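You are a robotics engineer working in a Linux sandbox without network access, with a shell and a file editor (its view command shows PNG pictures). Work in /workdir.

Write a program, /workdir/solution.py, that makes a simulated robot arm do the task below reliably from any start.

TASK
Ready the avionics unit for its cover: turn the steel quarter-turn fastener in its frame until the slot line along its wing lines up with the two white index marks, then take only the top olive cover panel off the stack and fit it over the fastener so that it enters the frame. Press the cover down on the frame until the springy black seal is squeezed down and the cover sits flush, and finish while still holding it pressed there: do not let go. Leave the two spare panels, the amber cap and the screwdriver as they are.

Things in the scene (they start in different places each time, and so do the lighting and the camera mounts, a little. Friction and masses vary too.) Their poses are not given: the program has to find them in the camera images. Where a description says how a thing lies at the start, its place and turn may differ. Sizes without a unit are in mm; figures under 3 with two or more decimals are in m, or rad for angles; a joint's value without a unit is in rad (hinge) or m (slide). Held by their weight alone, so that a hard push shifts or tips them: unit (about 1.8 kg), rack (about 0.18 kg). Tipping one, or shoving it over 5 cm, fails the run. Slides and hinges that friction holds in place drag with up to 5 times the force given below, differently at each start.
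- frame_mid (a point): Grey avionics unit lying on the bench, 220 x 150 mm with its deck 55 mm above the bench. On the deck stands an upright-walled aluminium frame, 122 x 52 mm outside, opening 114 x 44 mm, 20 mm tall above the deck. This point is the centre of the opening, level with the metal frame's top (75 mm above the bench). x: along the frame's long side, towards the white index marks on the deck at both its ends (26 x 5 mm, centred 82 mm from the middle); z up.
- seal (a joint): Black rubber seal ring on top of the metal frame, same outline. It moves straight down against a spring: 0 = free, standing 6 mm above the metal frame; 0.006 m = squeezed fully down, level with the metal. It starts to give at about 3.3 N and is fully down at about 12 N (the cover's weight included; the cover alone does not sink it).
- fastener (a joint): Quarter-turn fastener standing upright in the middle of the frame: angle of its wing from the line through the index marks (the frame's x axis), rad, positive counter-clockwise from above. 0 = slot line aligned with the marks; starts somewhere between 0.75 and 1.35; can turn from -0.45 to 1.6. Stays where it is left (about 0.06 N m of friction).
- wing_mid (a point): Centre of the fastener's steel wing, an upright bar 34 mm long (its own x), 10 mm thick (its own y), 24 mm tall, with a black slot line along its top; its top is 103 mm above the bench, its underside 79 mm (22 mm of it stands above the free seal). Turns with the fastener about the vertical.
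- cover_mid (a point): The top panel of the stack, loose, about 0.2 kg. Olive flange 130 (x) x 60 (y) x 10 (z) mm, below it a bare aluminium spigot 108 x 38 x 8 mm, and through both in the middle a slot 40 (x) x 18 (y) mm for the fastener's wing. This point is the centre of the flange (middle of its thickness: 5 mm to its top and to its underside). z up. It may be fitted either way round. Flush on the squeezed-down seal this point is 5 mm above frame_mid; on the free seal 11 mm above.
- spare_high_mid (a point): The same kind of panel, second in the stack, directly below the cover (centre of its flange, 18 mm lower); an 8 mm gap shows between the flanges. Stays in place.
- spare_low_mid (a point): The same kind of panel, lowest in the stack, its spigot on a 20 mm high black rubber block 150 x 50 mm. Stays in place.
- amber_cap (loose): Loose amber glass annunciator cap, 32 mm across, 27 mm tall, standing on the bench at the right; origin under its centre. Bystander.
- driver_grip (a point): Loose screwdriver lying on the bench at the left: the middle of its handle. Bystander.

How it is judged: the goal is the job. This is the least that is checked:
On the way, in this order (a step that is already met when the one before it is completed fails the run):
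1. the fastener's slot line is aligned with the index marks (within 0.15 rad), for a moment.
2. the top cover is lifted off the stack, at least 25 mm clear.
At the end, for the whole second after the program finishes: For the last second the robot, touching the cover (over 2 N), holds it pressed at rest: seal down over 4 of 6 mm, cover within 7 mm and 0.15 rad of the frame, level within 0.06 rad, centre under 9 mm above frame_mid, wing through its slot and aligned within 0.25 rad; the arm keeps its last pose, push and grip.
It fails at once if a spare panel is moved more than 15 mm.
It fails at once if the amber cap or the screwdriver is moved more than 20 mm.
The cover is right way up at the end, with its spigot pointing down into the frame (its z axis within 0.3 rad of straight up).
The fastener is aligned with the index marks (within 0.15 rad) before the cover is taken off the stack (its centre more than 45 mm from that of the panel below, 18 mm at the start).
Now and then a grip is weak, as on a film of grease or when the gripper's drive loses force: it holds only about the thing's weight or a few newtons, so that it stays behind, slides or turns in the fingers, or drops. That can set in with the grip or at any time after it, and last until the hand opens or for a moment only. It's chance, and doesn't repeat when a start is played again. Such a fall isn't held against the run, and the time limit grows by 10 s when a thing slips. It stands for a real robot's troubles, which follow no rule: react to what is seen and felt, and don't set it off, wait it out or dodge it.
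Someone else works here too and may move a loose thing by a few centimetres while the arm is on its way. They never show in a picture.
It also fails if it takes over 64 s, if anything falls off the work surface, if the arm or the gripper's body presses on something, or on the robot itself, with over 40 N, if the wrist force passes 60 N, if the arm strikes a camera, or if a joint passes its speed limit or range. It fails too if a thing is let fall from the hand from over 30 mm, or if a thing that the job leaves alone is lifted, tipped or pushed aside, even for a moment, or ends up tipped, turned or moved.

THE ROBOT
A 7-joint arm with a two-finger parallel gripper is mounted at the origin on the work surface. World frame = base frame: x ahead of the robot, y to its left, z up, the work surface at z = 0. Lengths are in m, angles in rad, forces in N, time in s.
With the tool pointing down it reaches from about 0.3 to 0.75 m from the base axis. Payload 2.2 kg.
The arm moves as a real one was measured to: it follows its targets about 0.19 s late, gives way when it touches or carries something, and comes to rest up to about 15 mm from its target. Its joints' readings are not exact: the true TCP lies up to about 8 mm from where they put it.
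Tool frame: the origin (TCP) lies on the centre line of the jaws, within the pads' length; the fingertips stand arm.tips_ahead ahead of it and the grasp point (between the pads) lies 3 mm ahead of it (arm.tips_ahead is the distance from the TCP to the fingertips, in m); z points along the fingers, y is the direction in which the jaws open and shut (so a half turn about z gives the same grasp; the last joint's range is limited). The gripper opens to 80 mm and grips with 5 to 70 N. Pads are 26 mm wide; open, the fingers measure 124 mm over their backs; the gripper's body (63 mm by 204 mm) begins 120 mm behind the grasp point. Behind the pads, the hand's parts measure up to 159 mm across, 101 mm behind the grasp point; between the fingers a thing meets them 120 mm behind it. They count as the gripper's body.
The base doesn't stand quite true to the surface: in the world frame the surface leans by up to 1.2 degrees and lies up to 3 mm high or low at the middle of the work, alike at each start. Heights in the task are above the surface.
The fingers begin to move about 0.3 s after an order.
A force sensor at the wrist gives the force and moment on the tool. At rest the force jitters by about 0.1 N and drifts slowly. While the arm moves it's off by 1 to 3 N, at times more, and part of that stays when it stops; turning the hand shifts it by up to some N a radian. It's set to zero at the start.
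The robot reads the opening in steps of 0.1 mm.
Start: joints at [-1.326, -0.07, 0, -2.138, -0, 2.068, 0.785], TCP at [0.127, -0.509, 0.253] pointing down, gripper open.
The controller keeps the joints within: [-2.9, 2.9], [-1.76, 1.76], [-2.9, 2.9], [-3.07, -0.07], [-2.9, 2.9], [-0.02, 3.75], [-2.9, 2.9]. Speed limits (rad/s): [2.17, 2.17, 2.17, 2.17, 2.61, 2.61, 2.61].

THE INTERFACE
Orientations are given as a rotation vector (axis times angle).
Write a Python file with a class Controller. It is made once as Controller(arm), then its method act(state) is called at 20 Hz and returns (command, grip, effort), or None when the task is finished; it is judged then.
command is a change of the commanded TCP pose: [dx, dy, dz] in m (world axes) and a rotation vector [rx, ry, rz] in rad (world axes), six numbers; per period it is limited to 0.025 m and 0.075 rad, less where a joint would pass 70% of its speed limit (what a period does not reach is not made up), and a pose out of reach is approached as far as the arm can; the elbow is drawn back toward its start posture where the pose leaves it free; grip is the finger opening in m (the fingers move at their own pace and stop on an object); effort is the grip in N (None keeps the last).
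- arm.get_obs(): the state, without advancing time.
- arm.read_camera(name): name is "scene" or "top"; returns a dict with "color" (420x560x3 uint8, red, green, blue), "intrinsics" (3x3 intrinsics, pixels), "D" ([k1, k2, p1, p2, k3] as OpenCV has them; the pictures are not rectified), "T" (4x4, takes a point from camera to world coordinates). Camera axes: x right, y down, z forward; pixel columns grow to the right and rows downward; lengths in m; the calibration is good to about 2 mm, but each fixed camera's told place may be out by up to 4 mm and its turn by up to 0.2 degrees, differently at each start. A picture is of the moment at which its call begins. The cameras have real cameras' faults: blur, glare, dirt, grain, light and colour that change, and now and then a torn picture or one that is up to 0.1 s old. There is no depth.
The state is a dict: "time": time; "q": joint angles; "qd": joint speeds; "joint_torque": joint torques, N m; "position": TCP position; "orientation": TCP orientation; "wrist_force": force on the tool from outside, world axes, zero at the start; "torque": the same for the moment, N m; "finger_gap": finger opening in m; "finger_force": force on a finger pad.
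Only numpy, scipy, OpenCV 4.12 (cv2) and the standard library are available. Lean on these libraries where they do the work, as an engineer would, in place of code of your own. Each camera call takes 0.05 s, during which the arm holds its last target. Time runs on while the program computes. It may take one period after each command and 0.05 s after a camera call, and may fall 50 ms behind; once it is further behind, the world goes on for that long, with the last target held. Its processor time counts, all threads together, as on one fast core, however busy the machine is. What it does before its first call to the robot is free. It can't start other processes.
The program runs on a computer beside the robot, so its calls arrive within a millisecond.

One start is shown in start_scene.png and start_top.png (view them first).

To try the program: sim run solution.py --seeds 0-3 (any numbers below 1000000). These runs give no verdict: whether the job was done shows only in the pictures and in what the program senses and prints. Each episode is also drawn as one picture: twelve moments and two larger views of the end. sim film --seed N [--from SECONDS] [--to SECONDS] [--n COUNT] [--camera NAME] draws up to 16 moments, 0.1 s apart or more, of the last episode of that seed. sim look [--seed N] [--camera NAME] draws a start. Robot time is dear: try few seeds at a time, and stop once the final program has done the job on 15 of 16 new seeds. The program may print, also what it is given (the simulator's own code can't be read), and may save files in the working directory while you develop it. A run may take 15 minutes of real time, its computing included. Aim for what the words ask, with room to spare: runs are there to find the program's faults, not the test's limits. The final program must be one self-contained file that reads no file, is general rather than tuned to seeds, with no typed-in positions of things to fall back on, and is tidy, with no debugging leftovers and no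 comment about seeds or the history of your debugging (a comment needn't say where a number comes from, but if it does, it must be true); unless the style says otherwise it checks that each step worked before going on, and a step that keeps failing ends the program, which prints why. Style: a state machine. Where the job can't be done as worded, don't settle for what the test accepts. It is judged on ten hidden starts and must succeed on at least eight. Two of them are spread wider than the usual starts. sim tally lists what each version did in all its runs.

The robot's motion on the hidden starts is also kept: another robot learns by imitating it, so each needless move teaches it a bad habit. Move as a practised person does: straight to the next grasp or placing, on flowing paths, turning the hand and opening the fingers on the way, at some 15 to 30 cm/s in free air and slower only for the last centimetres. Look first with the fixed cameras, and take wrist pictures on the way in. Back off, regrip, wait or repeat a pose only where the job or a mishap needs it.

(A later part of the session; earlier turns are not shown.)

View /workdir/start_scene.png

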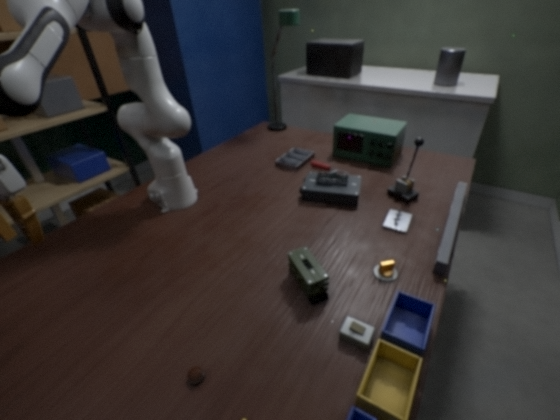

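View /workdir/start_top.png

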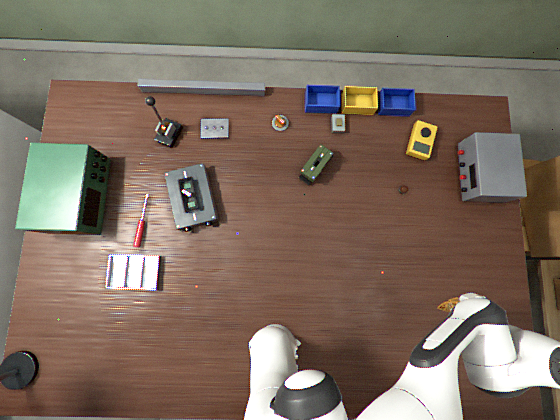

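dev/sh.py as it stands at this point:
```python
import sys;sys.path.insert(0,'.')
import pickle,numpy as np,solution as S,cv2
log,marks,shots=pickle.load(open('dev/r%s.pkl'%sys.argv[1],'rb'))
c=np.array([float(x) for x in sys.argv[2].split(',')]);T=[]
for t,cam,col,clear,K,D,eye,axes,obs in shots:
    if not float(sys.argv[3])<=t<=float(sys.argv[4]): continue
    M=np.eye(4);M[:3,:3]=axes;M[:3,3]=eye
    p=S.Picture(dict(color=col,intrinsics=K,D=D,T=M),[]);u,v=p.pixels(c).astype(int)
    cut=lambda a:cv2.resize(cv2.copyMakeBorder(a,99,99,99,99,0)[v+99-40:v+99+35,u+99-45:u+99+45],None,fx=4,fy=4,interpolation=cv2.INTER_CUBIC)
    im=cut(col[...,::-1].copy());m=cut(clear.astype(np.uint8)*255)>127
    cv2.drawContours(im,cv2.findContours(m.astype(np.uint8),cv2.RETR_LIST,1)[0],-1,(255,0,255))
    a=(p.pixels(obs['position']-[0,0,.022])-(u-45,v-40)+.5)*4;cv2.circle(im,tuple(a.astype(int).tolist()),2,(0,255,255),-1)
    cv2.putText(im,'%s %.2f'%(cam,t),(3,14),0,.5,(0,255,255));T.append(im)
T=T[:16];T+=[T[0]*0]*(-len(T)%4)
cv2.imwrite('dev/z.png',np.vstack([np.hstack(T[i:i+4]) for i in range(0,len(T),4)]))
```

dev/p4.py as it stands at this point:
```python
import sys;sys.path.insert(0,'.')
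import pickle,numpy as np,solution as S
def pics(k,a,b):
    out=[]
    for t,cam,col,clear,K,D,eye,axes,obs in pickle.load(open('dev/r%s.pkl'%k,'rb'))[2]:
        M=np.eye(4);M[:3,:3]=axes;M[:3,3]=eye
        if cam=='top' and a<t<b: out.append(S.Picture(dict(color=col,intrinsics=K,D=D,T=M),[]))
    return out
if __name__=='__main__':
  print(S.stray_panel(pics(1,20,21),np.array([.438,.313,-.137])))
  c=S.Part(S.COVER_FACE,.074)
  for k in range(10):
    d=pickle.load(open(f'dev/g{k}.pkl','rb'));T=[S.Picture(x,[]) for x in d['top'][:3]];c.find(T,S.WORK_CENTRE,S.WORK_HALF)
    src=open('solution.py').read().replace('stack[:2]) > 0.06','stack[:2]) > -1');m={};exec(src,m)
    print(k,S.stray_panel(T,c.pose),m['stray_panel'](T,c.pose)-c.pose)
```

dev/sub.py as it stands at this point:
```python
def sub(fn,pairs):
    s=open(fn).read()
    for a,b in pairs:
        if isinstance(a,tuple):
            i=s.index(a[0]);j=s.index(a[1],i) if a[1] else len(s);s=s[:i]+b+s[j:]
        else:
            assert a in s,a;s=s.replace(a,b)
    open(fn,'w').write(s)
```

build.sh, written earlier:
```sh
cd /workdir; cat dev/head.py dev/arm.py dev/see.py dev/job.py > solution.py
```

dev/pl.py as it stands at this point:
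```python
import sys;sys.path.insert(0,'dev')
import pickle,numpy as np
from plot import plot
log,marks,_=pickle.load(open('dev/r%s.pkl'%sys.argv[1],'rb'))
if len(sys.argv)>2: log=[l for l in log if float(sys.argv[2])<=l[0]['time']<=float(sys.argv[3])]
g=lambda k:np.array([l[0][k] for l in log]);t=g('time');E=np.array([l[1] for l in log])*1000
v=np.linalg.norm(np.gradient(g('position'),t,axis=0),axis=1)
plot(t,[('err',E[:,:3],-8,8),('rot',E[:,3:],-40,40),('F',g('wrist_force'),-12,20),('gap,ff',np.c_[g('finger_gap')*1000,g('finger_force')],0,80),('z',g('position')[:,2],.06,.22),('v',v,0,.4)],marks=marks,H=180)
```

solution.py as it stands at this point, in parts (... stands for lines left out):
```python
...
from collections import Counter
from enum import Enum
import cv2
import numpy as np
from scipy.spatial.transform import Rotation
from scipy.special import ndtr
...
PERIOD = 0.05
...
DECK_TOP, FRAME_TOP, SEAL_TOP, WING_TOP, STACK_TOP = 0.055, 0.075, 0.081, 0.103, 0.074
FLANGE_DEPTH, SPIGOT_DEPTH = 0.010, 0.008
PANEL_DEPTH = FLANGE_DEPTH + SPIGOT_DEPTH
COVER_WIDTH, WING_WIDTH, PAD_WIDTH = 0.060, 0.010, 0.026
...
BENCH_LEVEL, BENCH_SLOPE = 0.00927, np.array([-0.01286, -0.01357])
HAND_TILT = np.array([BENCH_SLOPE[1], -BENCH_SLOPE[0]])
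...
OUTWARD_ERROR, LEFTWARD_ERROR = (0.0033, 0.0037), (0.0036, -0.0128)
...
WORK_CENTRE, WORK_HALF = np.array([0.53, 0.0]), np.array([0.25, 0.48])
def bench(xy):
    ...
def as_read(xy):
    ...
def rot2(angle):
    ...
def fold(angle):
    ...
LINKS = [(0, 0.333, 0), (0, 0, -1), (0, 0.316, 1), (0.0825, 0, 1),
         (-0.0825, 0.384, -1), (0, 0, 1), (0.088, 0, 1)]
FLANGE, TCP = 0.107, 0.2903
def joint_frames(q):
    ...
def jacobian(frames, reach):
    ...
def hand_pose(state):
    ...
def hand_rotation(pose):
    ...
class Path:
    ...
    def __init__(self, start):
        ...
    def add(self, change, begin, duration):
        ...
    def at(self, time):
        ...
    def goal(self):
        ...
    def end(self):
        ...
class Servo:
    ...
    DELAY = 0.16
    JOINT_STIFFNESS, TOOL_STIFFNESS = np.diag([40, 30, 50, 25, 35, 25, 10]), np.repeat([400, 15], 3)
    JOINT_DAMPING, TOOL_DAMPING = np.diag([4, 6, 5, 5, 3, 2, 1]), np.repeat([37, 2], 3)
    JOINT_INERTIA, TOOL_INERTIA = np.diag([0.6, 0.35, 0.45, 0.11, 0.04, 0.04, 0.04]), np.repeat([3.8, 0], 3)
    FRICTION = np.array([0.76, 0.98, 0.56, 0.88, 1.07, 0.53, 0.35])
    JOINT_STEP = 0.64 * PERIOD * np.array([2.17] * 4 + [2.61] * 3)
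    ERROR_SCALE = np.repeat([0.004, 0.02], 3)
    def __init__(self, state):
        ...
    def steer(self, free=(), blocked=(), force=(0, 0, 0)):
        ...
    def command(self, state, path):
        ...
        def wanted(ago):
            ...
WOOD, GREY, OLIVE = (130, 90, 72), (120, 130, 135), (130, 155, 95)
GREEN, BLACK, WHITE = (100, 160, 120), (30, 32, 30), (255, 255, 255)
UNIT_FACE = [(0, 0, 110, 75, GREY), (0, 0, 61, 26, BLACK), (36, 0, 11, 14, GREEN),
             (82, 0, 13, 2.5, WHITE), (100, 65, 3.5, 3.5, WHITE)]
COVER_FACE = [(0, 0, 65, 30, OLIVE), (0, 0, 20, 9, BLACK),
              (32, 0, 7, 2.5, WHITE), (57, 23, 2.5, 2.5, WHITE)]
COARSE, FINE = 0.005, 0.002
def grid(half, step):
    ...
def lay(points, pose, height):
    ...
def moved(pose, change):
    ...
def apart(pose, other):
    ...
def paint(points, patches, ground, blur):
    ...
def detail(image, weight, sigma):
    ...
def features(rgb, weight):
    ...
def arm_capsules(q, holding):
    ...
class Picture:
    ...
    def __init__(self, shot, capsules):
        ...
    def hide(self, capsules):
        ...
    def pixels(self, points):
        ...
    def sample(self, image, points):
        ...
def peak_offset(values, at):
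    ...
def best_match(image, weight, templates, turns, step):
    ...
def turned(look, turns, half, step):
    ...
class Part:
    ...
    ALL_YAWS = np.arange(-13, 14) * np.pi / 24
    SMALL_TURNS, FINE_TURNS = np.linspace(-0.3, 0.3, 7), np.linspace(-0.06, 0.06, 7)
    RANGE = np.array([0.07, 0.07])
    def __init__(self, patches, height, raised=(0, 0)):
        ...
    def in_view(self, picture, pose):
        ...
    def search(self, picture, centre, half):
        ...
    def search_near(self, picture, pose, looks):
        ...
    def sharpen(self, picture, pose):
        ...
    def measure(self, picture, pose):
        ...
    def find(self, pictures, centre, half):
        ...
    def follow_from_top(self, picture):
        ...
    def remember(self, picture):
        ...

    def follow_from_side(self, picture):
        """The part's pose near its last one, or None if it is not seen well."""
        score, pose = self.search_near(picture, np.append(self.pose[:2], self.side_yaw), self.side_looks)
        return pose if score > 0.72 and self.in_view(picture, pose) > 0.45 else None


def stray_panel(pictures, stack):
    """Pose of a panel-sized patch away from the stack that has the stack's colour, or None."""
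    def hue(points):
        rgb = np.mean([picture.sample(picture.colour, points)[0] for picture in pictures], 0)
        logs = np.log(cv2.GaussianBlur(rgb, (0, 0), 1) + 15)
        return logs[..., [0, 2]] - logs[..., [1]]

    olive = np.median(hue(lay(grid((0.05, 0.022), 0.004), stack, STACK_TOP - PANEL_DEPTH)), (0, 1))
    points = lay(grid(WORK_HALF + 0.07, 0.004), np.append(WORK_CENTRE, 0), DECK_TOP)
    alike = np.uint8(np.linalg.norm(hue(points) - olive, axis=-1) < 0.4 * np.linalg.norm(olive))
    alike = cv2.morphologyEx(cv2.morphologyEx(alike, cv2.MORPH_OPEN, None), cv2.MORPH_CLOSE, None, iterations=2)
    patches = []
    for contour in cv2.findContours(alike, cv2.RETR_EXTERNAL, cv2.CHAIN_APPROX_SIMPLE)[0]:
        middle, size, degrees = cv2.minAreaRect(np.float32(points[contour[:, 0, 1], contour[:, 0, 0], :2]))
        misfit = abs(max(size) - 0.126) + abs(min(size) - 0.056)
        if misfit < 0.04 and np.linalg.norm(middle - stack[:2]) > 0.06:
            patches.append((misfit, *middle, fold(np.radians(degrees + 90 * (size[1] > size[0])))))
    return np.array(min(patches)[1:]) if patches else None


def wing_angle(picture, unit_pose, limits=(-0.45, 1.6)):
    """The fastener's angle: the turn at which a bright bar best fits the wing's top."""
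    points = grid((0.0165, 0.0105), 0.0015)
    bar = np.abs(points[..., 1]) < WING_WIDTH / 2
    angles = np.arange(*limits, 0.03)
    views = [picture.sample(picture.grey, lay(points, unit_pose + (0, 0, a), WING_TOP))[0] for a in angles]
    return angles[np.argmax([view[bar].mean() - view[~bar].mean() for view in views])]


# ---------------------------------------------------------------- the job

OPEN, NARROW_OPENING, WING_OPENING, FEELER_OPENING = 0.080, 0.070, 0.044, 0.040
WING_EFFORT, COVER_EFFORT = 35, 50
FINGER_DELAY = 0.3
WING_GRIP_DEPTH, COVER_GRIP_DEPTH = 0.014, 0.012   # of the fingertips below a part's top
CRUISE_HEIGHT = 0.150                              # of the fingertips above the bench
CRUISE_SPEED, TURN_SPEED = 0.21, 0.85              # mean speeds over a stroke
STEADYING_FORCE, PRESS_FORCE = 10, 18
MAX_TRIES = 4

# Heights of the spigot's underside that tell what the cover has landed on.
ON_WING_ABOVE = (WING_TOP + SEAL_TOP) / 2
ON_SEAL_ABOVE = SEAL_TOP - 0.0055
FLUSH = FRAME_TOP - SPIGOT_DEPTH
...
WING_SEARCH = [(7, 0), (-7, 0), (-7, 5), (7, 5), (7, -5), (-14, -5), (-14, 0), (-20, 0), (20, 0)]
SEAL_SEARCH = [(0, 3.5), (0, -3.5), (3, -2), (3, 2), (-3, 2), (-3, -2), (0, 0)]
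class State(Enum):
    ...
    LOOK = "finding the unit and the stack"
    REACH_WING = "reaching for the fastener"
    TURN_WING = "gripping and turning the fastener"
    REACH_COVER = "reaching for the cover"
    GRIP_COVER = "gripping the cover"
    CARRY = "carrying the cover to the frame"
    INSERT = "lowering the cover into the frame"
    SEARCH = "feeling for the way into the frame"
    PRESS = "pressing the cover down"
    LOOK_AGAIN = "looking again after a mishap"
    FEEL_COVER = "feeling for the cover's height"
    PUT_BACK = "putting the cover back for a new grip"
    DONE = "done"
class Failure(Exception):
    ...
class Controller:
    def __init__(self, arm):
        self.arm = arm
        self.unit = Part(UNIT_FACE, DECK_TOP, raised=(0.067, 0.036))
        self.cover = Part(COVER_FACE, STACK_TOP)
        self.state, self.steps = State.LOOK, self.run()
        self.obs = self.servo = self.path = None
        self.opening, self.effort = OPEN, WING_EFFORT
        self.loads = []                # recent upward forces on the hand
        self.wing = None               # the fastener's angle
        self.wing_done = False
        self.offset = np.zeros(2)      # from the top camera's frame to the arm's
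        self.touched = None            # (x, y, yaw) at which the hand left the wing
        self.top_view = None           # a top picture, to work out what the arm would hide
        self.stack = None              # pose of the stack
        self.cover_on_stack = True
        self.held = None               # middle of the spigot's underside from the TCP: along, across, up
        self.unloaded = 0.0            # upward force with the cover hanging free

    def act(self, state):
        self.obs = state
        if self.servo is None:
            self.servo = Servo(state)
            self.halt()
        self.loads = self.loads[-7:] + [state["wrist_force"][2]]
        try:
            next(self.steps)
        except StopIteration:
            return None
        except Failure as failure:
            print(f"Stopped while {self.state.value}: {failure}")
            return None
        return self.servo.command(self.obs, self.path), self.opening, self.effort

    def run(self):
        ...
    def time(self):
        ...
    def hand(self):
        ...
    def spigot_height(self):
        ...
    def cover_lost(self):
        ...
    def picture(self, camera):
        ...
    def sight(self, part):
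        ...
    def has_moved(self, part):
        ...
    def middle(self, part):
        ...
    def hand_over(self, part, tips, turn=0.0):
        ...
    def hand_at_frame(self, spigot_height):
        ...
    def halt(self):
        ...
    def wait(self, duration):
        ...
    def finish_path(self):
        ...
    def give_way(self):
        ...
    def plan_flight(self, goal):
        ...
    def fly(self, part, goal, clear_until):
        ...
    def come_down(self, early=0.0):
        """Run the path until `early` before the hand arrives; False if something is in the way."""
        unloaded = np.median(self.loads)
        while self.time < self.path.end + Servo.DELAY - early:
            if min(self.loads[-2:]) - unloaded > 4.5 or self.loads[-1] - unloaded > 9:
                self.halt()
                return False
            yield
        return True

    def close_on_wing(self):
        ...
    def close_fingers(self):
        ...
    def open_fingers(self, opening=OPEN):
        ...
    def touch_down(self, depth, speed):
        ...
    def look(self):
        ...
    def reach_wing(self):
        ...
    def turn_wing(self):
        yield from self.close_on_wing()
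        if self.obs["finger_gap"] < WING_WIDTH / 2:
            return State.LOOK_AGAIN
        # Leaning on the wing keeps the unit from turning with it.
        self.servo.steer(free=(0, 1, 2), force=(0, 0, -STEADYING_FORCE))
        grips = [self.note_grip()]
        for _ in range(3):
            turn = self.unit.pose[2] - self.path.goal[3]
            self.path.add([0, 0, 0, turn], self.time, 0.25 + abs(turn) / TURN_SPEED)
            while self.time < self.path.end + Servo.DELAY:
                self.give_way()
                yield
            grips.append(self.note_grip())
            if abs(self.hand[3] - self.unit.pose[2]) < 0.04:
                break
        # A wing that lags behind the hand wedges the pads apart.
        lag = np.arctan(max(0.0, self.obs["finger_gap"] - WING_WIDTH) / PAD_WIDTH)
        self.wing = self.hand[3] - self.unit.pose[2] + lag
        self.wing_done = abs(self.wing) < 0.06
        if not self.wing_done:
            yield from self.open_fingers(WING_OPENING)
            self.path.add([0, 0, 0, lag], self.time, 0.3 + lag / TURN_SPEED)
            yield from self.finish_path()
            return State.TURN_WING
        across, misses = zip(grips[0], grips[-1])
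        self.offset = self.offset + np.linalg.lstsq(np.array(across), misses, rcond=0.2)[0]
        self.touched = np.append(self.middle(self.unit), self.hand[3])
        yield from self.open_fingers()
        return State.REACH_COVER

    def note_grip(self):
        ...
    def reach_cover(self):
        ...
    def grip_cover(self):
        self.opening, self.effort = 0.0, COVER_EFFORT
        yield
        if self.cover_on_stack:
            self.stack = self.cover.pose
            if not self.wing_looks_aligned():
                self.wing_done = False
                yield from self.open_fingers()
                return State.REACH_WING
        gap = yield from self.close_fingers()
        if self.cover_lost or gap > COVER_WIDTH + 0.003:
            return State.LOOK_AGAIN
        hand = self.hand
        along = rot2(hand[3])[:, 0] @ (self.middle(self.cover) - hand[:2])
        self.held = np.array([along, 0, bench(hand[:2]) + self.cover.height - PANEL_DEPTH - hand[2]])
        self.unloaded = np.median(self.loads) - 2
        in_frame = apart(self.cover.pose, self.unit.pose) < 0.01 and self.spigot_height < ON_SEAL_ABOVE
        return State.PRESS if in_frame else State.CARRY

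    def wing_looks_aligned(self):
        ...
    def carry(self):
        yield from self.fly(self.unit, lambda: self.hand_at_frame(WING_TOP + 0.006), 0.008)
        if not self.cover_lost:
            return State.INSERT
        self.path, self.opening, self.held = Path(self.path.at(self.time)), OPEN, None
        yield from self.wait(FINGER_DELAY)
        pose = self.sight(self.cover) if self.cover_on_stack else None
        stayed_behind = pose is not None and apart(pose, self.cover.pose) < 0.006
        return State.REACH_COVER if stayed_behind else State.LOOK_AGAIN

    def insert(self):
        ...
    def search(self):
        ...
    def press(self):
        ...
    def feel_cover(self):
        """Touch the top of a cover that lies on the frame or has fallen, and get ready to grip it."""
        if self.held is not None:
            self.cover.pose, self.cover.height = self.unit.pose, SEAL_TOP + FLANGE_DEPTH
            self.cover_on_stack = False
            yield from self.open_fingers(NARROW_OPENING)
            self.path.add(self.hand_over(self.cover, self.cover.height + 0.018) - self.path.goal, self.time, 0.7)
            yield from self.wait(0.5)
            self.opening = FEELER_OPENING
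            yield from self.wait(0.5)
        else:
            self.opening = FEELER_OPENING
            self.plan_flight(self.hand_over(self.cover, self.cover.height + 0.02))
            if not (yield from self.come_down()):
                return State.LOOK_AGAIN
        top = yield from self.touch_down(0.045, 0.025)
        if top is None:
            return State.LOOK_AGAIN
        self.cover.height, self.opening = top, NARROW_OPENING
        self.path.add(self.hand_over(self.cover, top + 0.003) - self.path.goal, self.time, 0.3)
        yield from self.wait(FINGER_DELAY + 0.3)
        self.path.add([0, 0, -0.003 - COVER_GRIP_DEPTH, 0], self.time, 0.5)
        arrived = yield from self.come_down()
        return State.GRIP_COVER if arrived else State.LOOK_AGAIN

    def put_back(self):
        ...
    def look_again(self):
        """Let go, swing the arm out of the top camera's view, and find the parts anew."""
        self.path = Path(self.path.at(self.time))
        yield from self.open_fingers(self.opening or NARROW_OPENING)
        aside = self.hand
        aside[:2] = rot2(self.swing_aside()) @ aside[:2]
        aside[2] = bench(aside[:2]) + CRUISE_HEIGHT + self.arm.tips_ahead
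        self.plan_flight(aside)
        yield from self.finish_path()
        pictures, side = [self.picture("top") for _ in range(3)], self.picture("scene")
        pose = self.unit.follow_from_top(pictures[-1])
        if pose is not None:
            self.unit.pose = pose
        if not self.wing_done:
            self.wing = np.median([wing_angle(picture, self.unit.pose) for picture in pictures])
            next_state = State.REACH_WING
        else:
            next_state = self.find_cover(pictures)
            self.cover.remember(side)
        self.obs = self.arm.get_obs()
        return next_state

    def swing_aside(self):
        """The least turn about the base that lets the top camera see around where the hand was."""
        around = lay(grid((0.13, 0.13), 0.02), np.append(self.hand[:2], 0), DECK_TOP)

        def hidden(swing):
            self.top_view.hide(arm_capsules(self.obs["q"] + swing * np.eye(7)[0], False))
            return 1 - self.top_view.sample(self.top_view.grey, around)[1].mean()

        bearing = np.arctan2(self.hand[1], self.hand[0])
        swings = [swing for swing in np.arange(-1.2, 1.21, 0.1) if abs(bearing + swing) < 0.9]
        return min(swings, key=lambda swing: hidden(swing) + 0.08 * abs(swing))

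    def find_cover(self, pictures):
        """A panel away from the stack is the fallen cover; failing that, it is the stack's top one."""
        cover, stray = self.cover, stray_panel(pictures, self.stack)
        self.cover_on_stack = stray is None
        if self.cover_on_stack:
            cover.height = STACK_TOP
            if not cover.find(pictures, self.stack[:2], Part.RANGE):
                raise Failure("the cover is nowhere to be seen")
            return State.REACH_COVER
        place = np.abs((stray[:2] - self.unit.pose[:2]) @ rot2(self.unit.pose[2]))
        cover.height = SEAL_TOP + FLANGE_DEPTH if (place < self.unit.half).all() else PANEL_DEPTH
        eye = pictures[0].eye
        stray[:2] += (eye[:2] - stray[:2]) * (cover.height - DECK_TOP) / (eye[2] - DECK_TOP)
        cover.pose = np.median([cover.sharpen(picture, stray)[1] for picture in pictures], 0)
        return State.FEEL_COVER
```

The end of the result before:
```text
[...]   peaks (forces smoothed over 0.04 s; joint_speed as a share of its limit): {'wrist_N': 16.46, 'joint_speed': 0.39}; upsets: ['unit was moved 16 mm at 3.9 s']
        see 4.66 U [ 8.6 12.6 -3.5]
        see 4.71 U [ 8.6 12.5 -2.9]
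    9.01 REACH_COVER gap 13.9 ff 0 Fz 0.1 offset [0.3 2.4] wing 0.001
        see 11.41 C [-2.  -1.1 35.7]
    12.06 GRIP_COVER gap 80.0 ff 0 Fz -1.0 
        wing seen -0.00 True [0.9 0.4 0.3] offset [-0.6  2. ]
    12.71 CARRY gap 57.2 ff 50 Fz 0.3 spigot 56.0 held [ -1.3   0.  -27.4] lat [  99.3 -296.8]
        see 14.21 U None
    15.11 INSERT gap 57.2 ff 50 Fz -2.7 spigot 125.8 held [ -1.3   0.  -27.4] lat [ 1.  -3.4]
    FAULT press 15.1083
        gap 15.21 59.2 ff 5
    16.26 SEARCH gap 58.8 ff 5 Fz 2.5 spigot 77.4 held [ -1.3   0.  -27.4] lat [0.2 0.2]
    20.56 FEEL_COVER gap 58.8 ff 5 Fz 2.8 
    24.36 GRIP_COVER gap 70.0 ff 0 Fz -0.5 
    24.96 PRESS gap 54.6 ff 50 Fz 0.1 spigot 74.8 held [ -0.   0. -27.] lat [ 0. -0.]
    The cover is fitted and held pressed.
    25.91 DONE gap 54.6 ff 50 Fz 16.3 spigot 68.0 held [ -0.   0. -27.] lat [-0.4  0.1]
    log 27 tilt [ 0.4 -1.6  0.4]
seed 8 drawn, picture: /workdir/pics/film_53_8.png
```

```bash
cd /workdir; python3 dev/sh.py 26 .52,.16,.04 19.5 20.3
```

View /workdir/dev/z.png

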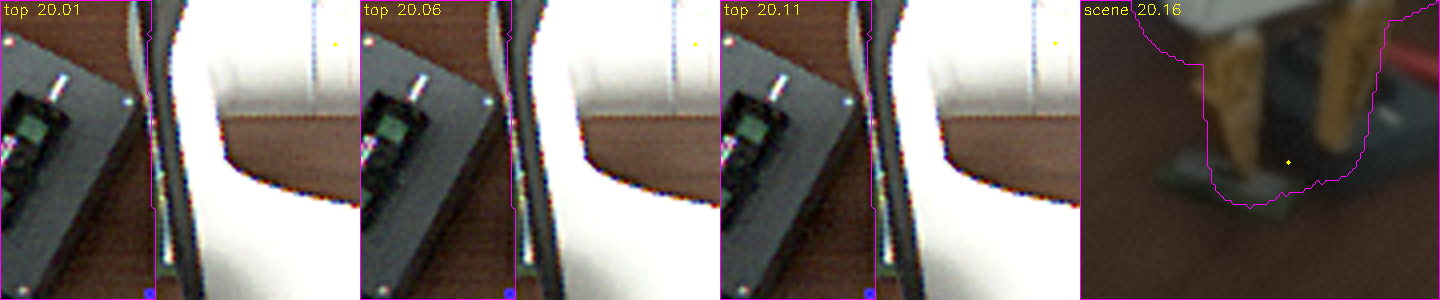

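```bash
cd /workdir; python3 dev/sh.py 26 .5,.13,.02 24 34; cat > dev/p7.py <<'E'
import sys;sys.path.insert(0,'.');sys.path.insert(0,'dev')
from p4 import *
c=S.Part(S.COVER_FACE,.074)
for k,a,b,st,h in[(26,26.5,27.1,(.5375,-.2617,.073),.018),(1,20,21,(.438,.313,-.137),.091),(24,21,22,(.425,.342,.214),.091),(19,15.5,16.1,(.562,-.237,.117),.018)]:
    P=pics(k,a,b);s=S.stray_panel(P,np.array(st));print(k,s)
    if s is not None:
        c.height=h;e=P[0].eye;s[:2]+=(e[:2]-s[:2])*(h-.055)/(e[2]-.055);print(c.sharpen(P[0],s),c.measure(P[0],s),c.sharpen(P[0],c.sharpen(P[0],s)[1]))
E
python3 dev/p7.py
```

View /workdir/dev/z.png

```text
26 None
1 [ 0.57775259 -0.20344332  0.41822488]
(np.float32(0.36780027), array([ 0.5687823 , -0.1960328 ,  0.41651121])) (np.float32(0.40007347), array([ 0.61612365, -0.21669216,  0.42181716])) (np.float32(0.36839023), array([ 0.56871655, -0.19600879,  0.4158542 ]))
24 [ 0.49700004 -0.14700001 -0.32174981]
(np.float32(0.18802014), array([ 0.49142803, -0.14134426, -0.32174981])) (np.float32(0.391985), array([ 0.51110732, -0.19198601, -0.28439613])) (np.float32(0.18802014), array([ 0.49142803, -0.14134426, -0.32174981]))
19 [ 0.27403712 -0.22081651  0.04542337]
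(np.float32(0.046078905), array([ 0.27208753, -0.22914553,  0.04542337])) (np.float32(0.2049241), array([ 0.22416785, -0.16827833,  0.06826648])) (np.float32(0.046078905), array([ 0.27208753, -0.22914553,  0.04542337]))
```

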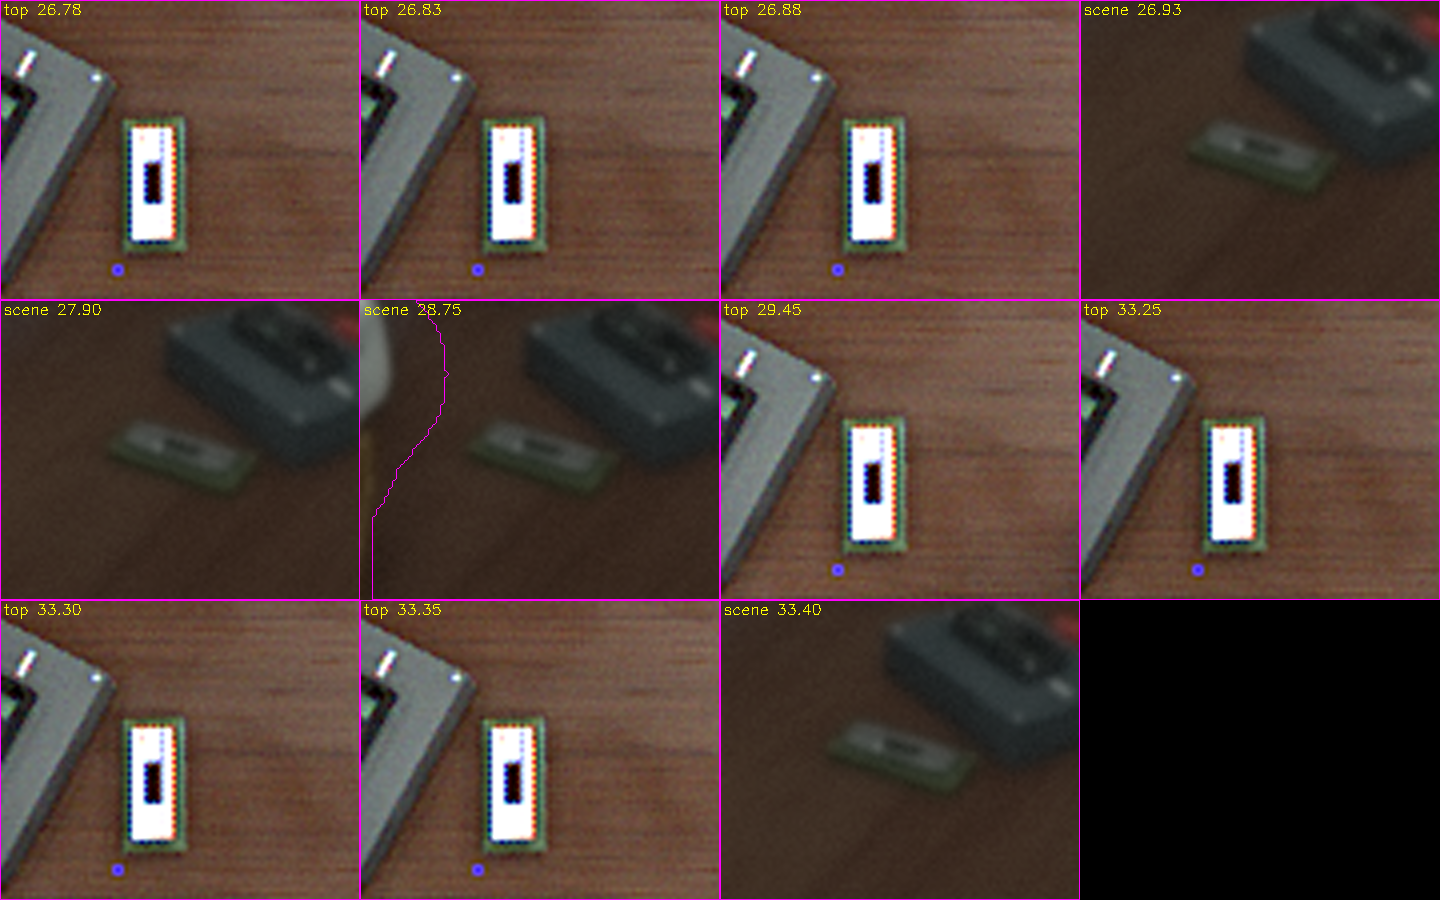

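```bash
cd /workdir; python3 - <<'E'
import sys;sys.path.insert(0,'dev')
from sub import sub
sub('dev/see.py',[(('def stray_panel','def wing_angle'),'''def stray_panels(pictures, stack):
    """Poses, as if at deck height, of panel-sized patches of the stack's colour away from the stack."""
    def hue(points):
        rgb = np.mean([picture.sample(picture.colour, points)[0] for picture in pictures], 0)
        logs = np.log(cv2.GaussianBlur(rgb, (0, 0), 1) + 15)
        return logs[..., [0, 2]] - logs[..., [1]], pictures[0].sample(pictures[0].grey, points)[1] > 0

    hues, visible = hue(lay(grid((0.05, 0.022), 0.004), stack, STACK_TOP - PANEL_DEPTH))
    olive = np.median(hues[visible], 0) if visible.mean() > 0.5 else np.log(np.divide(OLIVE[::2], OLIVE[1]))
    points = lay(grid(WORK_HALF + 0.07, 0.004), np.append(WORK_CENTRE, 0), DECK_TOP)
    hues, visible = hue(points)
    alike = np.uint8(visible & (np.linalg.norm(hues - olive, axis=-1) < 0.4 * np.linalg.norm(olive)))
    alike = cv2.morphologyEx(cv2.morphologyEx(alike, cv2.MORPH_OPEN, None), cv2.MORPH_CLOSE, None, iterations=2)
    for contour in cv2.findContours(alike, cv2.RETR_EXTERNAL, cv2.CHAIN_APPROX_SIMPLE)[0]:
        middle, size, degrees = cv2.minAreaRect(np.float32(points[contour[:, 0, 1], contour[:, 0, 0], :2]))
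        misfit = abs(max(size) - 0.126) + abs(min(size) - 0.056)
        if misfit < 0.04 and np.linalg.norm(middle - stack[:2]) > 0.06:
            yield np.append(middle, fold(np.radians(degrees + 90 * (size[1] > size[0]))))


''')])
sub('dev/job.py',[('CRUISE_HEIGHT = 0.150','CRUISE_HEIGHT = 0.138'),
(('    def find_cover',None),'''    def find_cover(self, pictures):
        """A panel lying face up away from the stack is the cover; failing that, it is the stack's top one."""
        cover, eye = self.cover, pictures[0].eye
        for pose in stray_panels(pictures, self.stack):
            on_unit = (np.abs((pose[:2] - self.unit.pose[:2]) @ rot2(self.unit.pose[2])) < self.unit.half).all()
            cover.height = SEAL_TOP + FLANGE_DEPTH if on_unit else PANEL_DEPTH
            pose[:2] += (eye[:2] - pose[:2]) * (cover.height - DECK_TOP) / (eye[2] - DECK_TOP)
            score, pose = cover.sharpen(pictures[1], pose) if on_unit else cover.measure(pictures[1], pose)
            if on_unit or score > 0.45:
                cover.pose, self.cover_on_stack = pose, False
                return State.FEEL_COVER
        cover.height, self.cover_on_stack = STACK_TOP, True
        if self.empty_grips >= 2 or not cover.find(pictures, self.stack[:2], Part.RANGE):
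            raise Failure("the cover is not on the stack, nor to be seen face up anywhere else")
        return State.REACH_COVER
'''),
('        self.held = None               #','        self.empty_grips = 0\n        self.held = None               #'),
('''        if self.cover_lost or gap > COVER_WIDTH + 0.003:
''','''        if self.cover_lost or gap > COVER_WIDTH + 0.003:
            print("The fingers did not close on the cover's sides.")
            self.empty_grips += 1
'''),
('''        self.path, self.opening, self.held = Path''','''        print("The cover slipped out of the fingers.")
        self.path, self.opening, self.held = Path'''),
('        if top is None:','        if top is None or top < PANEL_DEPTH / 2:'),
('grid((0.13, 0.13), 0.02)','grid((0.14, 0.16), 0.02)'),('0.08 * abs(swing)','0.06 * abs(swing)'),
('''            if min(self.loads[-2:]) - unloaded > 4.5 or self.loads[-1] - unloaded > 9:
''','''            if min(self.loads[-2:]) - unloaded > 4.5 or self.loads[-1] - unloaded > 9:
                print("Something is in the way of the fingers.")
'''),
('''            yield
        self.halt()
        return State.FEEL_COVER

    def feel''','''            yield
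        print("The cover is not firmly flush; gripping it anew.")
        self.halt()
        return State.FEEL_COVER

    def feel'''),
('''        if not self.wing_done:
            yield from self.open_fingers(WING''','''        if not self.wing_done:
            print("The fastener did not follow the hand.")
            yield from self.open_fingers(WING'''),
('''            return State.LOOK_AGAIN
        # Leaning''','''            print("The fingers missed the wing.")
            return State.LOOK_AGAIN
        # Leaning'''),
('''                self.wing_done = False
''','''                print("The fastener is not aligned after all.")
                self.wing_done = False
'''),
])
E
sh dev/build.sh; cat > dev/p7.py <<'E'
import sys;sys.path.insert(0,'.');sys.path.insert(0,'dev')
import pickle,numpy as np,solution as S
def pics(k,a,b):
    out=[]
    for t,cam,col,clear,K,D,eye,axes,obs in pickle.load(open('dev/r%s.pkl'%k,'rb'))[2]:
        M=np.eye(4);M[:3,:3]=axes;M[:3,3]=eye
        if cam=='top' and a<t<b: out.append(S.Picture(dict(color=col,intrinsics=K,D=D,T=M),S.arm_capsules(obs['q'],False)))
    return out
c=S.Part(S.COVER_FACE,.074)
for k,a,b,st,h in[(26,26.5,27.1,(.5375,-.2617,.073),.018),(1,20,21,(.438,.313,-.137),.091),(24,21,22,(.425,.342,.214),.091),(19,15.5,16.1,(.562,-.237,.117),.018),(19,24,24.8,(.562,-.237,.117),.018),(19,32,32.7,(.562,-.237,.117),.018)]:
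    P=pics(k,a,b);print(k,len(P))
    for s in S.stray_panels(P,np.array(st)):
        c.height=h;e=P[0].eye;s[:2]+=(e[:2]-s[:2])*(h-.055)/(e[2]-.055);print(s,c.measure(P[0],s))
E
python3 dev/p7.py; cat solution.py | sed -n '/the job$/,$p'
```

```text
26 3
1 3
[ 0.56913612 -0.19630217  0.41822488] (np.float32(0.40007347), array([ 0.61612365, -0.21669216,  0.42181716]))
24 3
[ 0.49142803 -0.14134426 -0.32174981] (np.float32(0.391985), array([ 0.51110732, -0.19198601, -0.28439613]))
19 3
[ 0.54843144 -0.06606141 -0.1973955 ] (np.float32(0.7861097), array([ 0.54787006, -0.06622851, -0.21141521]))
19 3
[ 0.54822596 -0.06672441 -0.24497806] (np.float32(0.8191585), array([ 0.54795001, -0.06620742, -0.21288252]))
19 3
[ 0.54922134 -0.06655445 -0.21866923] (np.float32(0.83844465), array([ 0.54860219, -0.06623942, -0.20838542]))
# ---------------------------------------------------------------- the job

OPEN, NARROW_OPENING, WING_OPENING, FEELER_OPENING = 0.080, 0.070, 0.044, 0.040
WING_EFFORT, COVER_EFFORT = 35, 50
FINGER_DELAY = 0.3
WING_GRIP_DEPTH, COVER_GRIP_DEPTH = 0.014, 0.012   # of the fingertips below a part's top
CRUISE_HEIGHT = 0.138                              # of the fingertips above the bench
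CRUISE_SPEED, TURN_SPEED = 0.21, 0.85              # mean speeds over a stroke
STEADYING_FORCE, PRESS_FORCE = 10, 18
MAX_TRIES = 4

# Heights of the spigot's underside that tell what the cover has landed on.
ON_WING_ABOVE = (WING_TOP + SEAL_TOP) / 2
ON_SEAL_ABOVE = SEAL_TOP - 0.0055
FLUSH = FRAME_TOP - SPIGOT_DEPTH

# Offsets (along, across) in mm that the cover slides through until it drops in.
WING_SEARCH = [(7, 0), (-7, 0), (-7, 5), (7, 5), (7, -5), (-14, -5), (-14, 0), (-20, 0), (20, 0)]
SEAL_SEARCH = [(0, 3.5), (0, -3.5), (3, -2), (3, 2), (-3, 2), (-3, -2), (0, 0)]


class State(Enum):
    """Each state is run by the Controller method of the same name, which returns the next state."""

    LOOK = "finding the unit and the stack"
    REACH_WING = "reaching for the fastener"
    TURN_WING = "gripping and turning the fastener"
    REACH_COVER = "reaching for the cover"
    GRIP_COVER = "gripping the cover"
    CARRY = "carrying the cover to the frame"
    INSERT = "lowering the cover into the frame"
    SEARCH = "feeling for the way into the frame"
    PRESS = "pressing the cover down"
    LOOK_AGAIN = "looking again after a mishap"
    FEEL_COVER = "feeling for the cover's height"
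    PUT_BACK = "putting the cover back for a new grip"
    DONE = "done"


class Failure(Exception):
    """The job can't go on."""


class Controller:
    def __init__(self, arm):
        self.arm = arm
        self.unit = Part(UNIT_FACE, DECK_TOP, raised=(0.067, 0.036))
        self.cover = Part(COVER_FACE, STACK_TOP)
        self.state, self.steps = State.LOOK, self.run()
        self.obs = self.servo = self.path = None
        self.opening, self.effort = OPEN, WING_EFFORT
        self.loads = []                # recent upward forces on the hand
        self.wing = None               # the fastener's angle
        self.wing_done = False
        self.offset = np.zeros(2)      # from the top camera's frame to the arm's
        self.touched = None            # (x, y, yaw) at which the hand left the wing
        self.top_view = None           # a top picture, to work out what the arm would hide
        self.stack = None              # pose of the stack
        self.cover_on_stack = True
        self.empty_grips = 0
        self.held = None               # middle of the spigot's underside from the TCP: along, across, up
        self.unloaded = 0.0            # upward force with the cover hanging free

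    def act(self, state):
        self.obs = state
        if self.servo is None:
            self.servo = Servo(state)
            self.halt()
        self.loads = self.loads[-7:] + [state["wrist_force"][2]]
        try:
            next(self.steps)
        except StopIteration:
            return None
        except Failure as failure:
            print(f"Stopped while {self.state.value}: {failure}")
            return None
        return self.servo.command(self.obs, self.path), self.opening, self.effort

    def run(self):
        """The state machine. Every yield lets one control period pass."""
        tries = Counter()
        while self.state is not State.DONE:
            tries[self.state] += 1
            if tries[self.state] > MAX_TRIES + 2 * (self.state is State.INSERT):
                raise Failure("this step keeps failing")
            self.servo.steer()
            self.state = yield from getattr(self, self.state.name.lower())()
        print("The cover is fitted and held pressed.")

    # ---- sensing

    @property
    def time(self):
        return self.obs["time"]

    @property
    def hand(self):
        """The measured (x, y, z, yaw)."""
        return hand_pose(self.obs)[[0, 1, 2, 5]]

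    @property
    def spigot_height(self):
        return self.hand[2] + self.held[2] - bench(self.hand[:2])

    @property
    def cover_lost(self):
        return self.obs["finger_gap"] < COVER_WIDTH - 0.012

    def picture(self, camera):
        capsules = arm_capsules(self.obs["q"], self.held is not None)
        picture = Picture(self.arm.read_camera(camera), capsules)
        self.obs = self.arm.get_obs()
        return picture

    def sight(self, part):
        """The part's pose as the scene camera shows it now, or None."""
        pose = part.follow_from_side(self.picture("scene"))
        self.obs = self.arm.get_obs()
        return pose

    def has_moved(self, part):
        """Look at a part, and take over its new pose if two pictures agree that it has moved."""
        poses = []
        for _ in range(2):
            pose = self.sight(part)
            if pose is None:
                return False
            if abs(pose[2] - part.pose[2]) < 0.12:   # less than can be told apart from the side
                pose[2] = part.pose[2]
            if apart(pose, part.pose) < 0.005:
                return False
            poses.append(pose)
        if apart(*poses) > 0.004:
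            return False
        part.pose = np.mean(poses, 0)
        return True

    def middle(self, part):
        """A part's middle as the arm reads it."""
        return as_read(part.pose[:2]) + self.offset

    def hand_over(self, part, tips, turn=0.0):
        """The hand's pose over a part's middle, with the fingertips at a height above the bench."""
        xy = self.middle(part)
        return np.array([*xy, bench(xy) + tips + self.arm.tips_ahead, part.pose[2] + turn])

    def hand_at_frame(self, spigot_height):
        """The hand's pose that centres the held cover over the frame."""
        pose = self.hand_over(self.unit, spigot_height - self.held[2] - self.arm.tips_ahead)
        pose[:2] -= rot2(pose[3]) @ self.held[:2]
        return pose

    # ---- moving

    def halt(self):
        self.path = Path(self.hand)

    def wait(self, duration):
        end = self.time + duration
        while self.time < end:
            yield

    def finish_path(self):
        while self.time < self.path.end + Servo.DELAY:
            yield

    def give_way(self):
        """Let the hand drift sideways with whatever it holds."""
        self.path.start[:2] += 0.5 * (self.hand - self.path.at(self.time - Servo.DELAY))[:2]

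    def plan_flight(self, goal):
        """Rise, cross and come down to the goal in one flowing move."""
        start = self.path.goal
        change = goal - start
        distance = np.linalg.norm(change[:2])
        crossing = max(0.6, 0.25 + distance / CRUISE_SPEED, abs(change[3]) / TURN_SPEED)
        cruise = max(bench(goal[:2]) + CRUISE_HEIGHT + self.arm.tips_ahead, goal[2])
        rise, begin = cruise - start[2], self.time
        if rise > 0.01:
            self.path.add([0, 0, rise, 0], begin, 0.35 + 6 * rise)
            begin += 5 * rise
        else:
            self.path.add([0, 0, rise, 0], begin, crossing)
        self.path.add(change * [1, 1, 0, 1], begin, crossing)
        drop = cruise - goal[2]
        self.path.add([0, 0, -drop, 0], begin + crossing - 0.35, 0.5 + 9 * drop)

    def fly(self, part, goal, clear_until):
        """Fly to goal() and keep an eye on the part, following it if it is moved.

        Runs until the hand is within `clear_until` above the goal, or has lost the cover.
        """
        self.plan_flight(goal())
        checkpoints = [0.12, clear_until + 0.022]
        while not (self.held is not None and self.cover_lost):
            remaining = np.linalg.norm((self.path.at(self.time) - self.path.goal)[:3])
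            if remaining < clear_until and self.path.end - self.time < 1:
                return
            if checkpoints and remaining < checkpoints[0] and self.path.end - self.time < 2.5:
                checkpoints = [c for c in checkpoints if c < remaining]
                if self.has_moved(part):
                    if remaining < 0.1:   # stay above the part until the hand has caught up
                        self.path.add([0, 0, 0.03, 0], self.time, 0.5)
                        self.path.add([0, 0, -0.03, 0], self.time + 0.55, 0.8)
                    self.path.add(goal() - self.path.goal, self.time, 0.65)
            yield

    def come_down(self, early=0.0):
        """Run the path until `early` before the hand arrives; False if something is in the way."""
        unloaded = np.median(self.loads)
        while self.time < self.path.end + Servo.DELAY - early:
            if min(self.loads[-2:]) - unloaded > 4.5 or self.loads[-1] - unloaded > 9:
                print("Something is in the way of the fingers.")
                self.halt()
                return False
            yield
        return True

    def close_on_wing(self):
        """Close gently, the hand going along with the first finger's touch so that the unit stays put."""
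        begin, start, sideways = self.time, self.opening, []
        across = rot2(self.path.goal[3])[:, 1]
        while self.obs["finger_gap"] > WING_WIDTH and self.time < begin + 1.3:
            self.opening = max(0.0, start - 0.06 * (self.time - begin + PERIOD))
            sideways.append(across @ self.obs["wrist_force"][:2])
            if self.time > begin + FINGER_DELAY + PERIOD:
                felt = np.clip(sideways[-1] - np.median(sideways[:7]), -3, 3)
                self.servo.steer(free=(0, 1), force=(*across * felt, 0))
                self.give_way()
            yield
        self.opening = 0.0
        self.servo.steer(free=(0, 1))
        yield

    def close_fingers(self):
        """Close until the fingers have come to rest, and return the gap."""
        self.opening, begin, gaps = 0.0, self.time, []
        while (len(gaps) < 2 or abs(gaps[-2] - gaps[-1]) > 0.0004
               or (self.time < begin + FINGER_DELAY + 0.1 and self.obs["finger_force"] < 5)):
            yield
            gaps.append(self.obs["finger_gap"])
        return gaps[-1]

    def open_fingers(self, opening=OPEN):
        """Open, and wait until the fingers have let go."""
        self.opening, self.held = opening, None
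        self.servo.steer(blocked=range(6))
        enough, end = min(self.obs["finger_gap"] + 0.003, opening - 0.002), self.time + 1
        while self.obs["finger_gap"] < enough and self.time < end:
            yield
        self.servo.steer()

    def touch_down(self, depth, speed):
        """Go straight down until something is felt: the fingertips' height at first touch, or None."""
        unloaded, height = np.median(self.loads), self.hand[2]
        self.path.add([0, 0, -depth, 0], self.time, depth / speed)
        while self.time < self.path.end + Servo.DELAY:
            if self.loads[-1] - unloaded < 1.2:
                height = self.hand[2]
            elif self.loads[-1] - unloaded > 3:
                self.halt()
                return height - self.arm.tips_ahead - bench(self.hand[:2])
            yield
        return None

    # ---- states

    def look(self):
        pictures = [self.picture("top") for _ in range(3)]
        side = self.picture("scene")
        for part, name in ((self.unit, "unit"), (self.cover, "stack")):
            if not part.find(pictures, WORK_CENTRE, WORK_HALF):
                print(f"The {name} is not in sight.")
                yield
                return State.LOOK
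            part.remember(side)
        self.top_view, self.stack = pictures[-1], self.cover.pose
        self.wing = np.median([wing_angle(picture, self.unit.pose, (0.55, 1.55)) for picture in pictures])
        self.obs = self.arm.get_obs()
        return State.REACH_WING

    def reach_wing(self):
        self.opening, self.effort = WING_OPENING, WING_EFFORT
        yield from self.fly(self.unit, lambda: self.hand_over(self.unit, WING_TOP - WING_GRIP_DEPTH, self.wing), 0.025)
        arrived = yield from self.come_down(early=FINGER_DELAY / 2)
        return State.TURN_WING if arrived else State.LOOK_AGAIN

    def turn_wing(self):
        yield from self.close_on_wing()
        if self.obs["finger_gap"] < WING_WIDTH / 2:
            print("The fingers missed the wing.")
            return State.LOOK_AGAIN
        # Leaning on the wing keeps the unit from turning with it.
        self.servo.steer(free=(0, 1, 2), force=(0, 0, -STEADYING_FORCE))
        grips = [self.note_grip()]
        for _ in range(3):
            turn = self.unit.pose[2] - self.path.goal[3]
            self.path.add([0, 0, 0, turn], self.time, 0.25 + abs(turn) / TURN_SPEED)
            while self.time < self.path.end + Servo.DELAY:
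                self.give_way()
                yield
            grips.append(self.note_grip())
            if abs(self.hand[3] - self.unit.pose[2]) < 0.04:
                break
        # A wing that lags behind the hand wedges the pads apart.
        lag = np.arctan(max(0.0, self.obs["finger_gap"] - WING_WIDTH) / PAD_WIDTH)
        self.wing = self.hand[3] - self.unit.pose[2] + lag
        self.wing_done = abs(self.wing) < 0.06
        if not self.wing_done:
            print("The fastener did not follow the hand.")
            yield from self.open_fingers(WING_OPENING)
            self.path.add([0, 0, 0, lag], self.time, 0.3 + lag / TURN_SPEED)
            yield from self.finish_path()
            return State.TURN_WING
        across, misses = zip(grips[0], grips[-1])
        self.offset = self.offset + np.linalg.lstsq(np.array(across), misses, rcond=0.2)[0]
        self.touched = np.append(self.middle(self.unit), self.hand[3])
        yield from self.open_fingers()
        return State.REACH_COVER

    def note_grip(self):
        """The jaws' direction, and how far along it the gripped wing is from where the cameras put it."""
        pose = self.sight(self.unit)
        if pose is not None and 0.002 < apart(pose, self.unit.pose) < 0.025:
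            self.unit.pose = pose
        across = rot2(self.hand[3])[:, 1]
        return across, across @ (self.hand[:2] - self.middle(self.unit))

    def reach_cover(self):
        self.opening, self.effort = OPEN, COVER_EFFORT
        yield from self.fly(self.cover, lambda: self.hand_over(self.cover, self.cover.height - COVER_GRIP_DEPTH), 0.025)
        arrived = yield from self.come_down(early=FINGER_DELAY / 2)
        return State.GRIP_COVER if arrived else State.LOOK_AGAIN

    def grip_cover(self):
        self.opening, self.effort = 0.0, COVER_EFFORT
        yield
        if self.cover_on_stack:
            self.stack = self.cover.pose
            if not self.wing_looks_aligned():
                print("The fastener is not aligned after all.")
                self.wing_done = False
                yield from self.open_fingers()
                return State.REACH_WING
        gap = yield from self.close_fingers()
        if self.cover_lost or gap > COVER_WIDTH + 0.003:
            print("The fingers did not close on the cover's sides.")
            self.empty_grips += 1
            return State.LOOK_AGAIN
        hand = self.hand
        along = rot2(hand[3])[:, 0] @ (self.middle(self.cover) - hand[:2])
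        self.held = np.array([along, 0, bench(hand[:2]) + self.cover.height - PANEL_DEPTH - hand[2]])
        self.unloaded = np.median(self.loads) - 2
        in_frame = apart(self.cover.pose, self.unit.pose) < 0.01 and self.spigot_height < ON_SEAL_ABOVE
        return State.PRESS if in_frame else State.CARRY

    def wing_looks_aligned(self):
        """Check the fastener from above, if it is in view, and bring the unit's pose up to date."""
        for _ in range(2):
            picture = self.picture("top")
            pose = self.unit.follow_from_top(picture)
            if pose is None:
                return True
            self.unit.pose, self.wing = pose, wing_angle(picture, pose)
            correction = self.touched[:2] - self.middle(self.unit)
            if np.linalg.norm(correction) < 0.012:
                self.offset = self.offset + correction
            # The picture gives the wing's angle roughly, but shows exactly whether the unit has turned.
            unit_turned = abs(self.touched[2] - pose[2]) > 0.08
            if abs(self.wing) < (0.08 if unit_turned else 0.25):
                return True
        return False

    def carry(self):
        yield from self.fly(self.unit, lambda: self.hand_at_frame(WING_TOP + 0.006), 0.008)
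        if not self.cover_lost:
            return State.INSERT
        print("The cover slipped out of the fingers.")
        self.path, self.opening, self.held = Path(self.path.at(self.time)), OPEN, None
        yield from self.wait(FINGER_DELAY)
        pose = self.sight(self.cover) if self.cover_on_stack else None
        stayed_behind = pose is not None and apart(pose, self.cover.pose) < 0.006
        return State.REACH_COVER if stayed_behind else State.LOOK_AGAIN

    def insert(self):
        if self.spigot_height > WING_TOP + 0.004:
            self.unloaded = np.median(self.loads)
        drop = self.path.goal[2] - self.hand_at_frame(FLUSH)[2]
        self.path.add([0, 0, -drop, 0], max(self.time, self.path.end - 0.25), 0.4 + 25 * abs(drop))
        while self.spigot_height > ON_SEAL_ABOVE - 0.001:
            if self.cover_lost:
                return State.LOOK_AGAIN
            if self.loads[-1] - self.unloaded > 4.5 and self.spigot_height > ON_SEAL_ABOVE:
                return State.SEARCH
            yield
        return State.PRESS

    def search(self):
        on_wing = self.spigot_height > ON_WING_ABOVE
        level, centre = self.spigot_height, self.hand
        self.path = Path(centre - [0, 0, 0.004 if on_wing else 0.005, 0])
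        self.path.start[3] = self.unit.pose[2]
        self.servo.steer(blocked=(2,))
        for waypoint in WING_SEARCH if on_wing else SEAL_SEARCH:
            change = centre[:2] + rot2(centre[3]) @ waypoint / 1000 - self.path.goal[:2]
            self.path.add([*change, 0, 0], self.time, 0.2 + np.linalg.norm(change) / 0.02)
            while self.time < self.path.end + Servo.DELAY:
                yield
                if self.cover_lost:
                    return State.LOOK_AGAIN
                if self.spigot_height < level - 0.0025 and self.loads[-1] - self.unloaded < 2:
                    self.halt()
                    return State.INSERT
        self.halt()
        return State.PUT_BACK if on_wing else State.FEEL_COVER

    def press(self):
        self.path.add([0, 0, self.hand_at_frame(FLUSH)[2] - self.path.goal[2], 0], self.time, 0.4)
        # The height of a cover that was picked up by feel is known less exactly.
        lowest, highest = (-0.0035, 0.002) if self.cover_on_stack else (-0.007, 0.003)
        begin, push, heights = self.time, 0.0, []
        while self.time < begin + 4:
            force, height = np.mean(self.loads[-2:]) - self.unloaded, self.spigot_height - FLUSH
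            push = np.clip(push + np.clip(0.2 * (PRESS_FORCE - force), -1.5, 1.5), 0, 2 * PRESS_FORCE)
            self.servo.steer(free=(0, 1, 2), blocked=range(6), force=(0, 0, -push))
            if self.cover_lost or height < lowest:
                break
            heights = heights[-9:] + [height] if abs(force - PRESS_FORCE) < 3 else []
            if len(heights) == 10 and np.ptp(heights) < 0.0005:
                if height < highest:
                    return State.DONE
                break
            yield
        print("The cover is not firmly flush; gripping it anew.")
        self.halt()
        return State.FEEL_COVER

    def feel_cover(self):
        """Touch the top of a cover that lies on the frame or has fallen, and get ready to grip it."""
        if self.held is not None:
            self.cover.pose, self.cover.height = self.unit.pose, SEAL_TOP + FLANGE_DEPTH
            self.cover_on_stack = False
            yield from self.open_fingers(NARROW_OPENING)
            self.path.add(self.hand_over(self.cover, self.cover.height + 0.018) - self.path.goal, self.time, 0.7)
            yield from self.wait(0.5)
            self.opening = FEELER_OPENING
            yield from self.wait(0.5)
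        else:
            self.opening = FEELER_OPENING
            self.plan_flight(self.hand_over(self.cover, self.cover.height + 0.02))
            if not (yield from self.come_down()):
                return State.LOOK_AGAIN
        top = yield from self.touch_down(0.045, 0.025)
        if top is None or top < PANEL_DEPTH / 2:
            return State.LOOK_AGAIN
        self.cover.height, self.opening = top, NARROW_OPENING
        self.path.add(self.hand_over(self.cover, top + 0.003) - self.path.goal, self.time, 0.3)
        yield from self.wait(FINGER_DELAY + 0.3)
        self.path.add([0, 0, -0.003 - COVER_GRIP_DEPTH, 0], self.time, 0.5)
        arrived = yield from self.come_down()
        return State.GRIP_COVER if arrived else State.LOOK_AGAIN

    def put_back(self):
        self.cover.pose, self.cover.height = self.stack, STACK_TOP
        self.plan_flight(self.hand_over(self.cover, STACK_TOP + 0.008))
        yield from self.finish_path()
        yield from self.touch_down(0.035, 0.03)
        return State.LOOK_AGAIN

    def look_again(self):
        """Let go, swing the arm out of the top camera's view, and find the parts anew."""
        self.path = Path(self.path.at(self.time))
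        yield from self.open_fingers(self.opening or NARROW_OPENING)
        aside = self.hand
        aside[:2] = rot2(self.swing_aside()) @ aside[:2]
        aside[2] = bench(aside[:2]) + CRUISE_HEIGHT + self.arm.tips_ahead
        self.plan_flight(aside)
        yield from self.finish_path()
        pictures, side = [self.picture("top") for _ in range(3)], self.picture("scene")
        pose = self.unit.follow_from_top(pictures[-1])
        if pose is not None:
            self.unit.pose = pose
        if not self.wing_done:
            self.wing = np.median([wing_angle(picture, self.unit.pose) for picture in pictures])
            next_state = State.REACH_WING
        else:
            next_state = self.find_cover(pictures)
            self.cover.remember(side)
        self.obs = self.arm.get_obs()
        return next_state

    def swing_aside(self):
        """The least turn about the base that lets the top camera see around where the hand was."""
        around = lay(grid((0.14, 0.16), 0.02), np.append(self.hand[:2], 0), DECK_TOP)

        def hidden(swing):
            self.top_view.hide(arm_capsules(self.obs["q"] + swing * np.eye(7)[0], False))
            return 1 - self.top_view.sample(self.top_view.grey, around)[1].mean()

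        bearing = np.arctan2(self.hand[1], self.hand[0])
        swings = [swing for swing in np.arange(-1.2, 1.21, 0.1) if abs(bearing + swing) < 0.9]
        return min(swings, key=lambda swing: hidden(swing) + 0.06 * abs(swing))

    def find_cover(self, pictures):
        """A panel lying face up away from the stack is the cover; failing that, it is the stack's top one."""
        cover, eye = self.cover, pictures[0].eye
        for pose in stray_panels(pictures, self.stack):
            on_unit = (np.abs((pose[:2] - self.unit.pose[:2]) @ rot2(self.unit.pose[2])) < self.unit.half).all()
            cover.height = SEAL_TOP + FLANGE_DEPTH if on_unit else PANEL_DEPTH
            pose[:2] += (eye[:2] - pose[:2]) * (cover.height - DECK_TOP) / (eye[2] - DECK_TOP)
            score, pose = cover.sharpen(pictures[1], pose) if on_unit else cover.measure(pictures[1], pose)
            if on_unit or score > 0.45:
                cover.pose, self.cover_on_stack = pose, False
                return State.FEEL_COVER
        cover.height, self.cover_on_stack = STACK_TOP, True
        if self.empty_grips >= 2 or not cover.find(pictures, self.stack[:2], Part.RANGE):
            raise Failure("the cover is not on the stack, nor to be seen face up anywhere else")
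        return State.REACH_COVER
```

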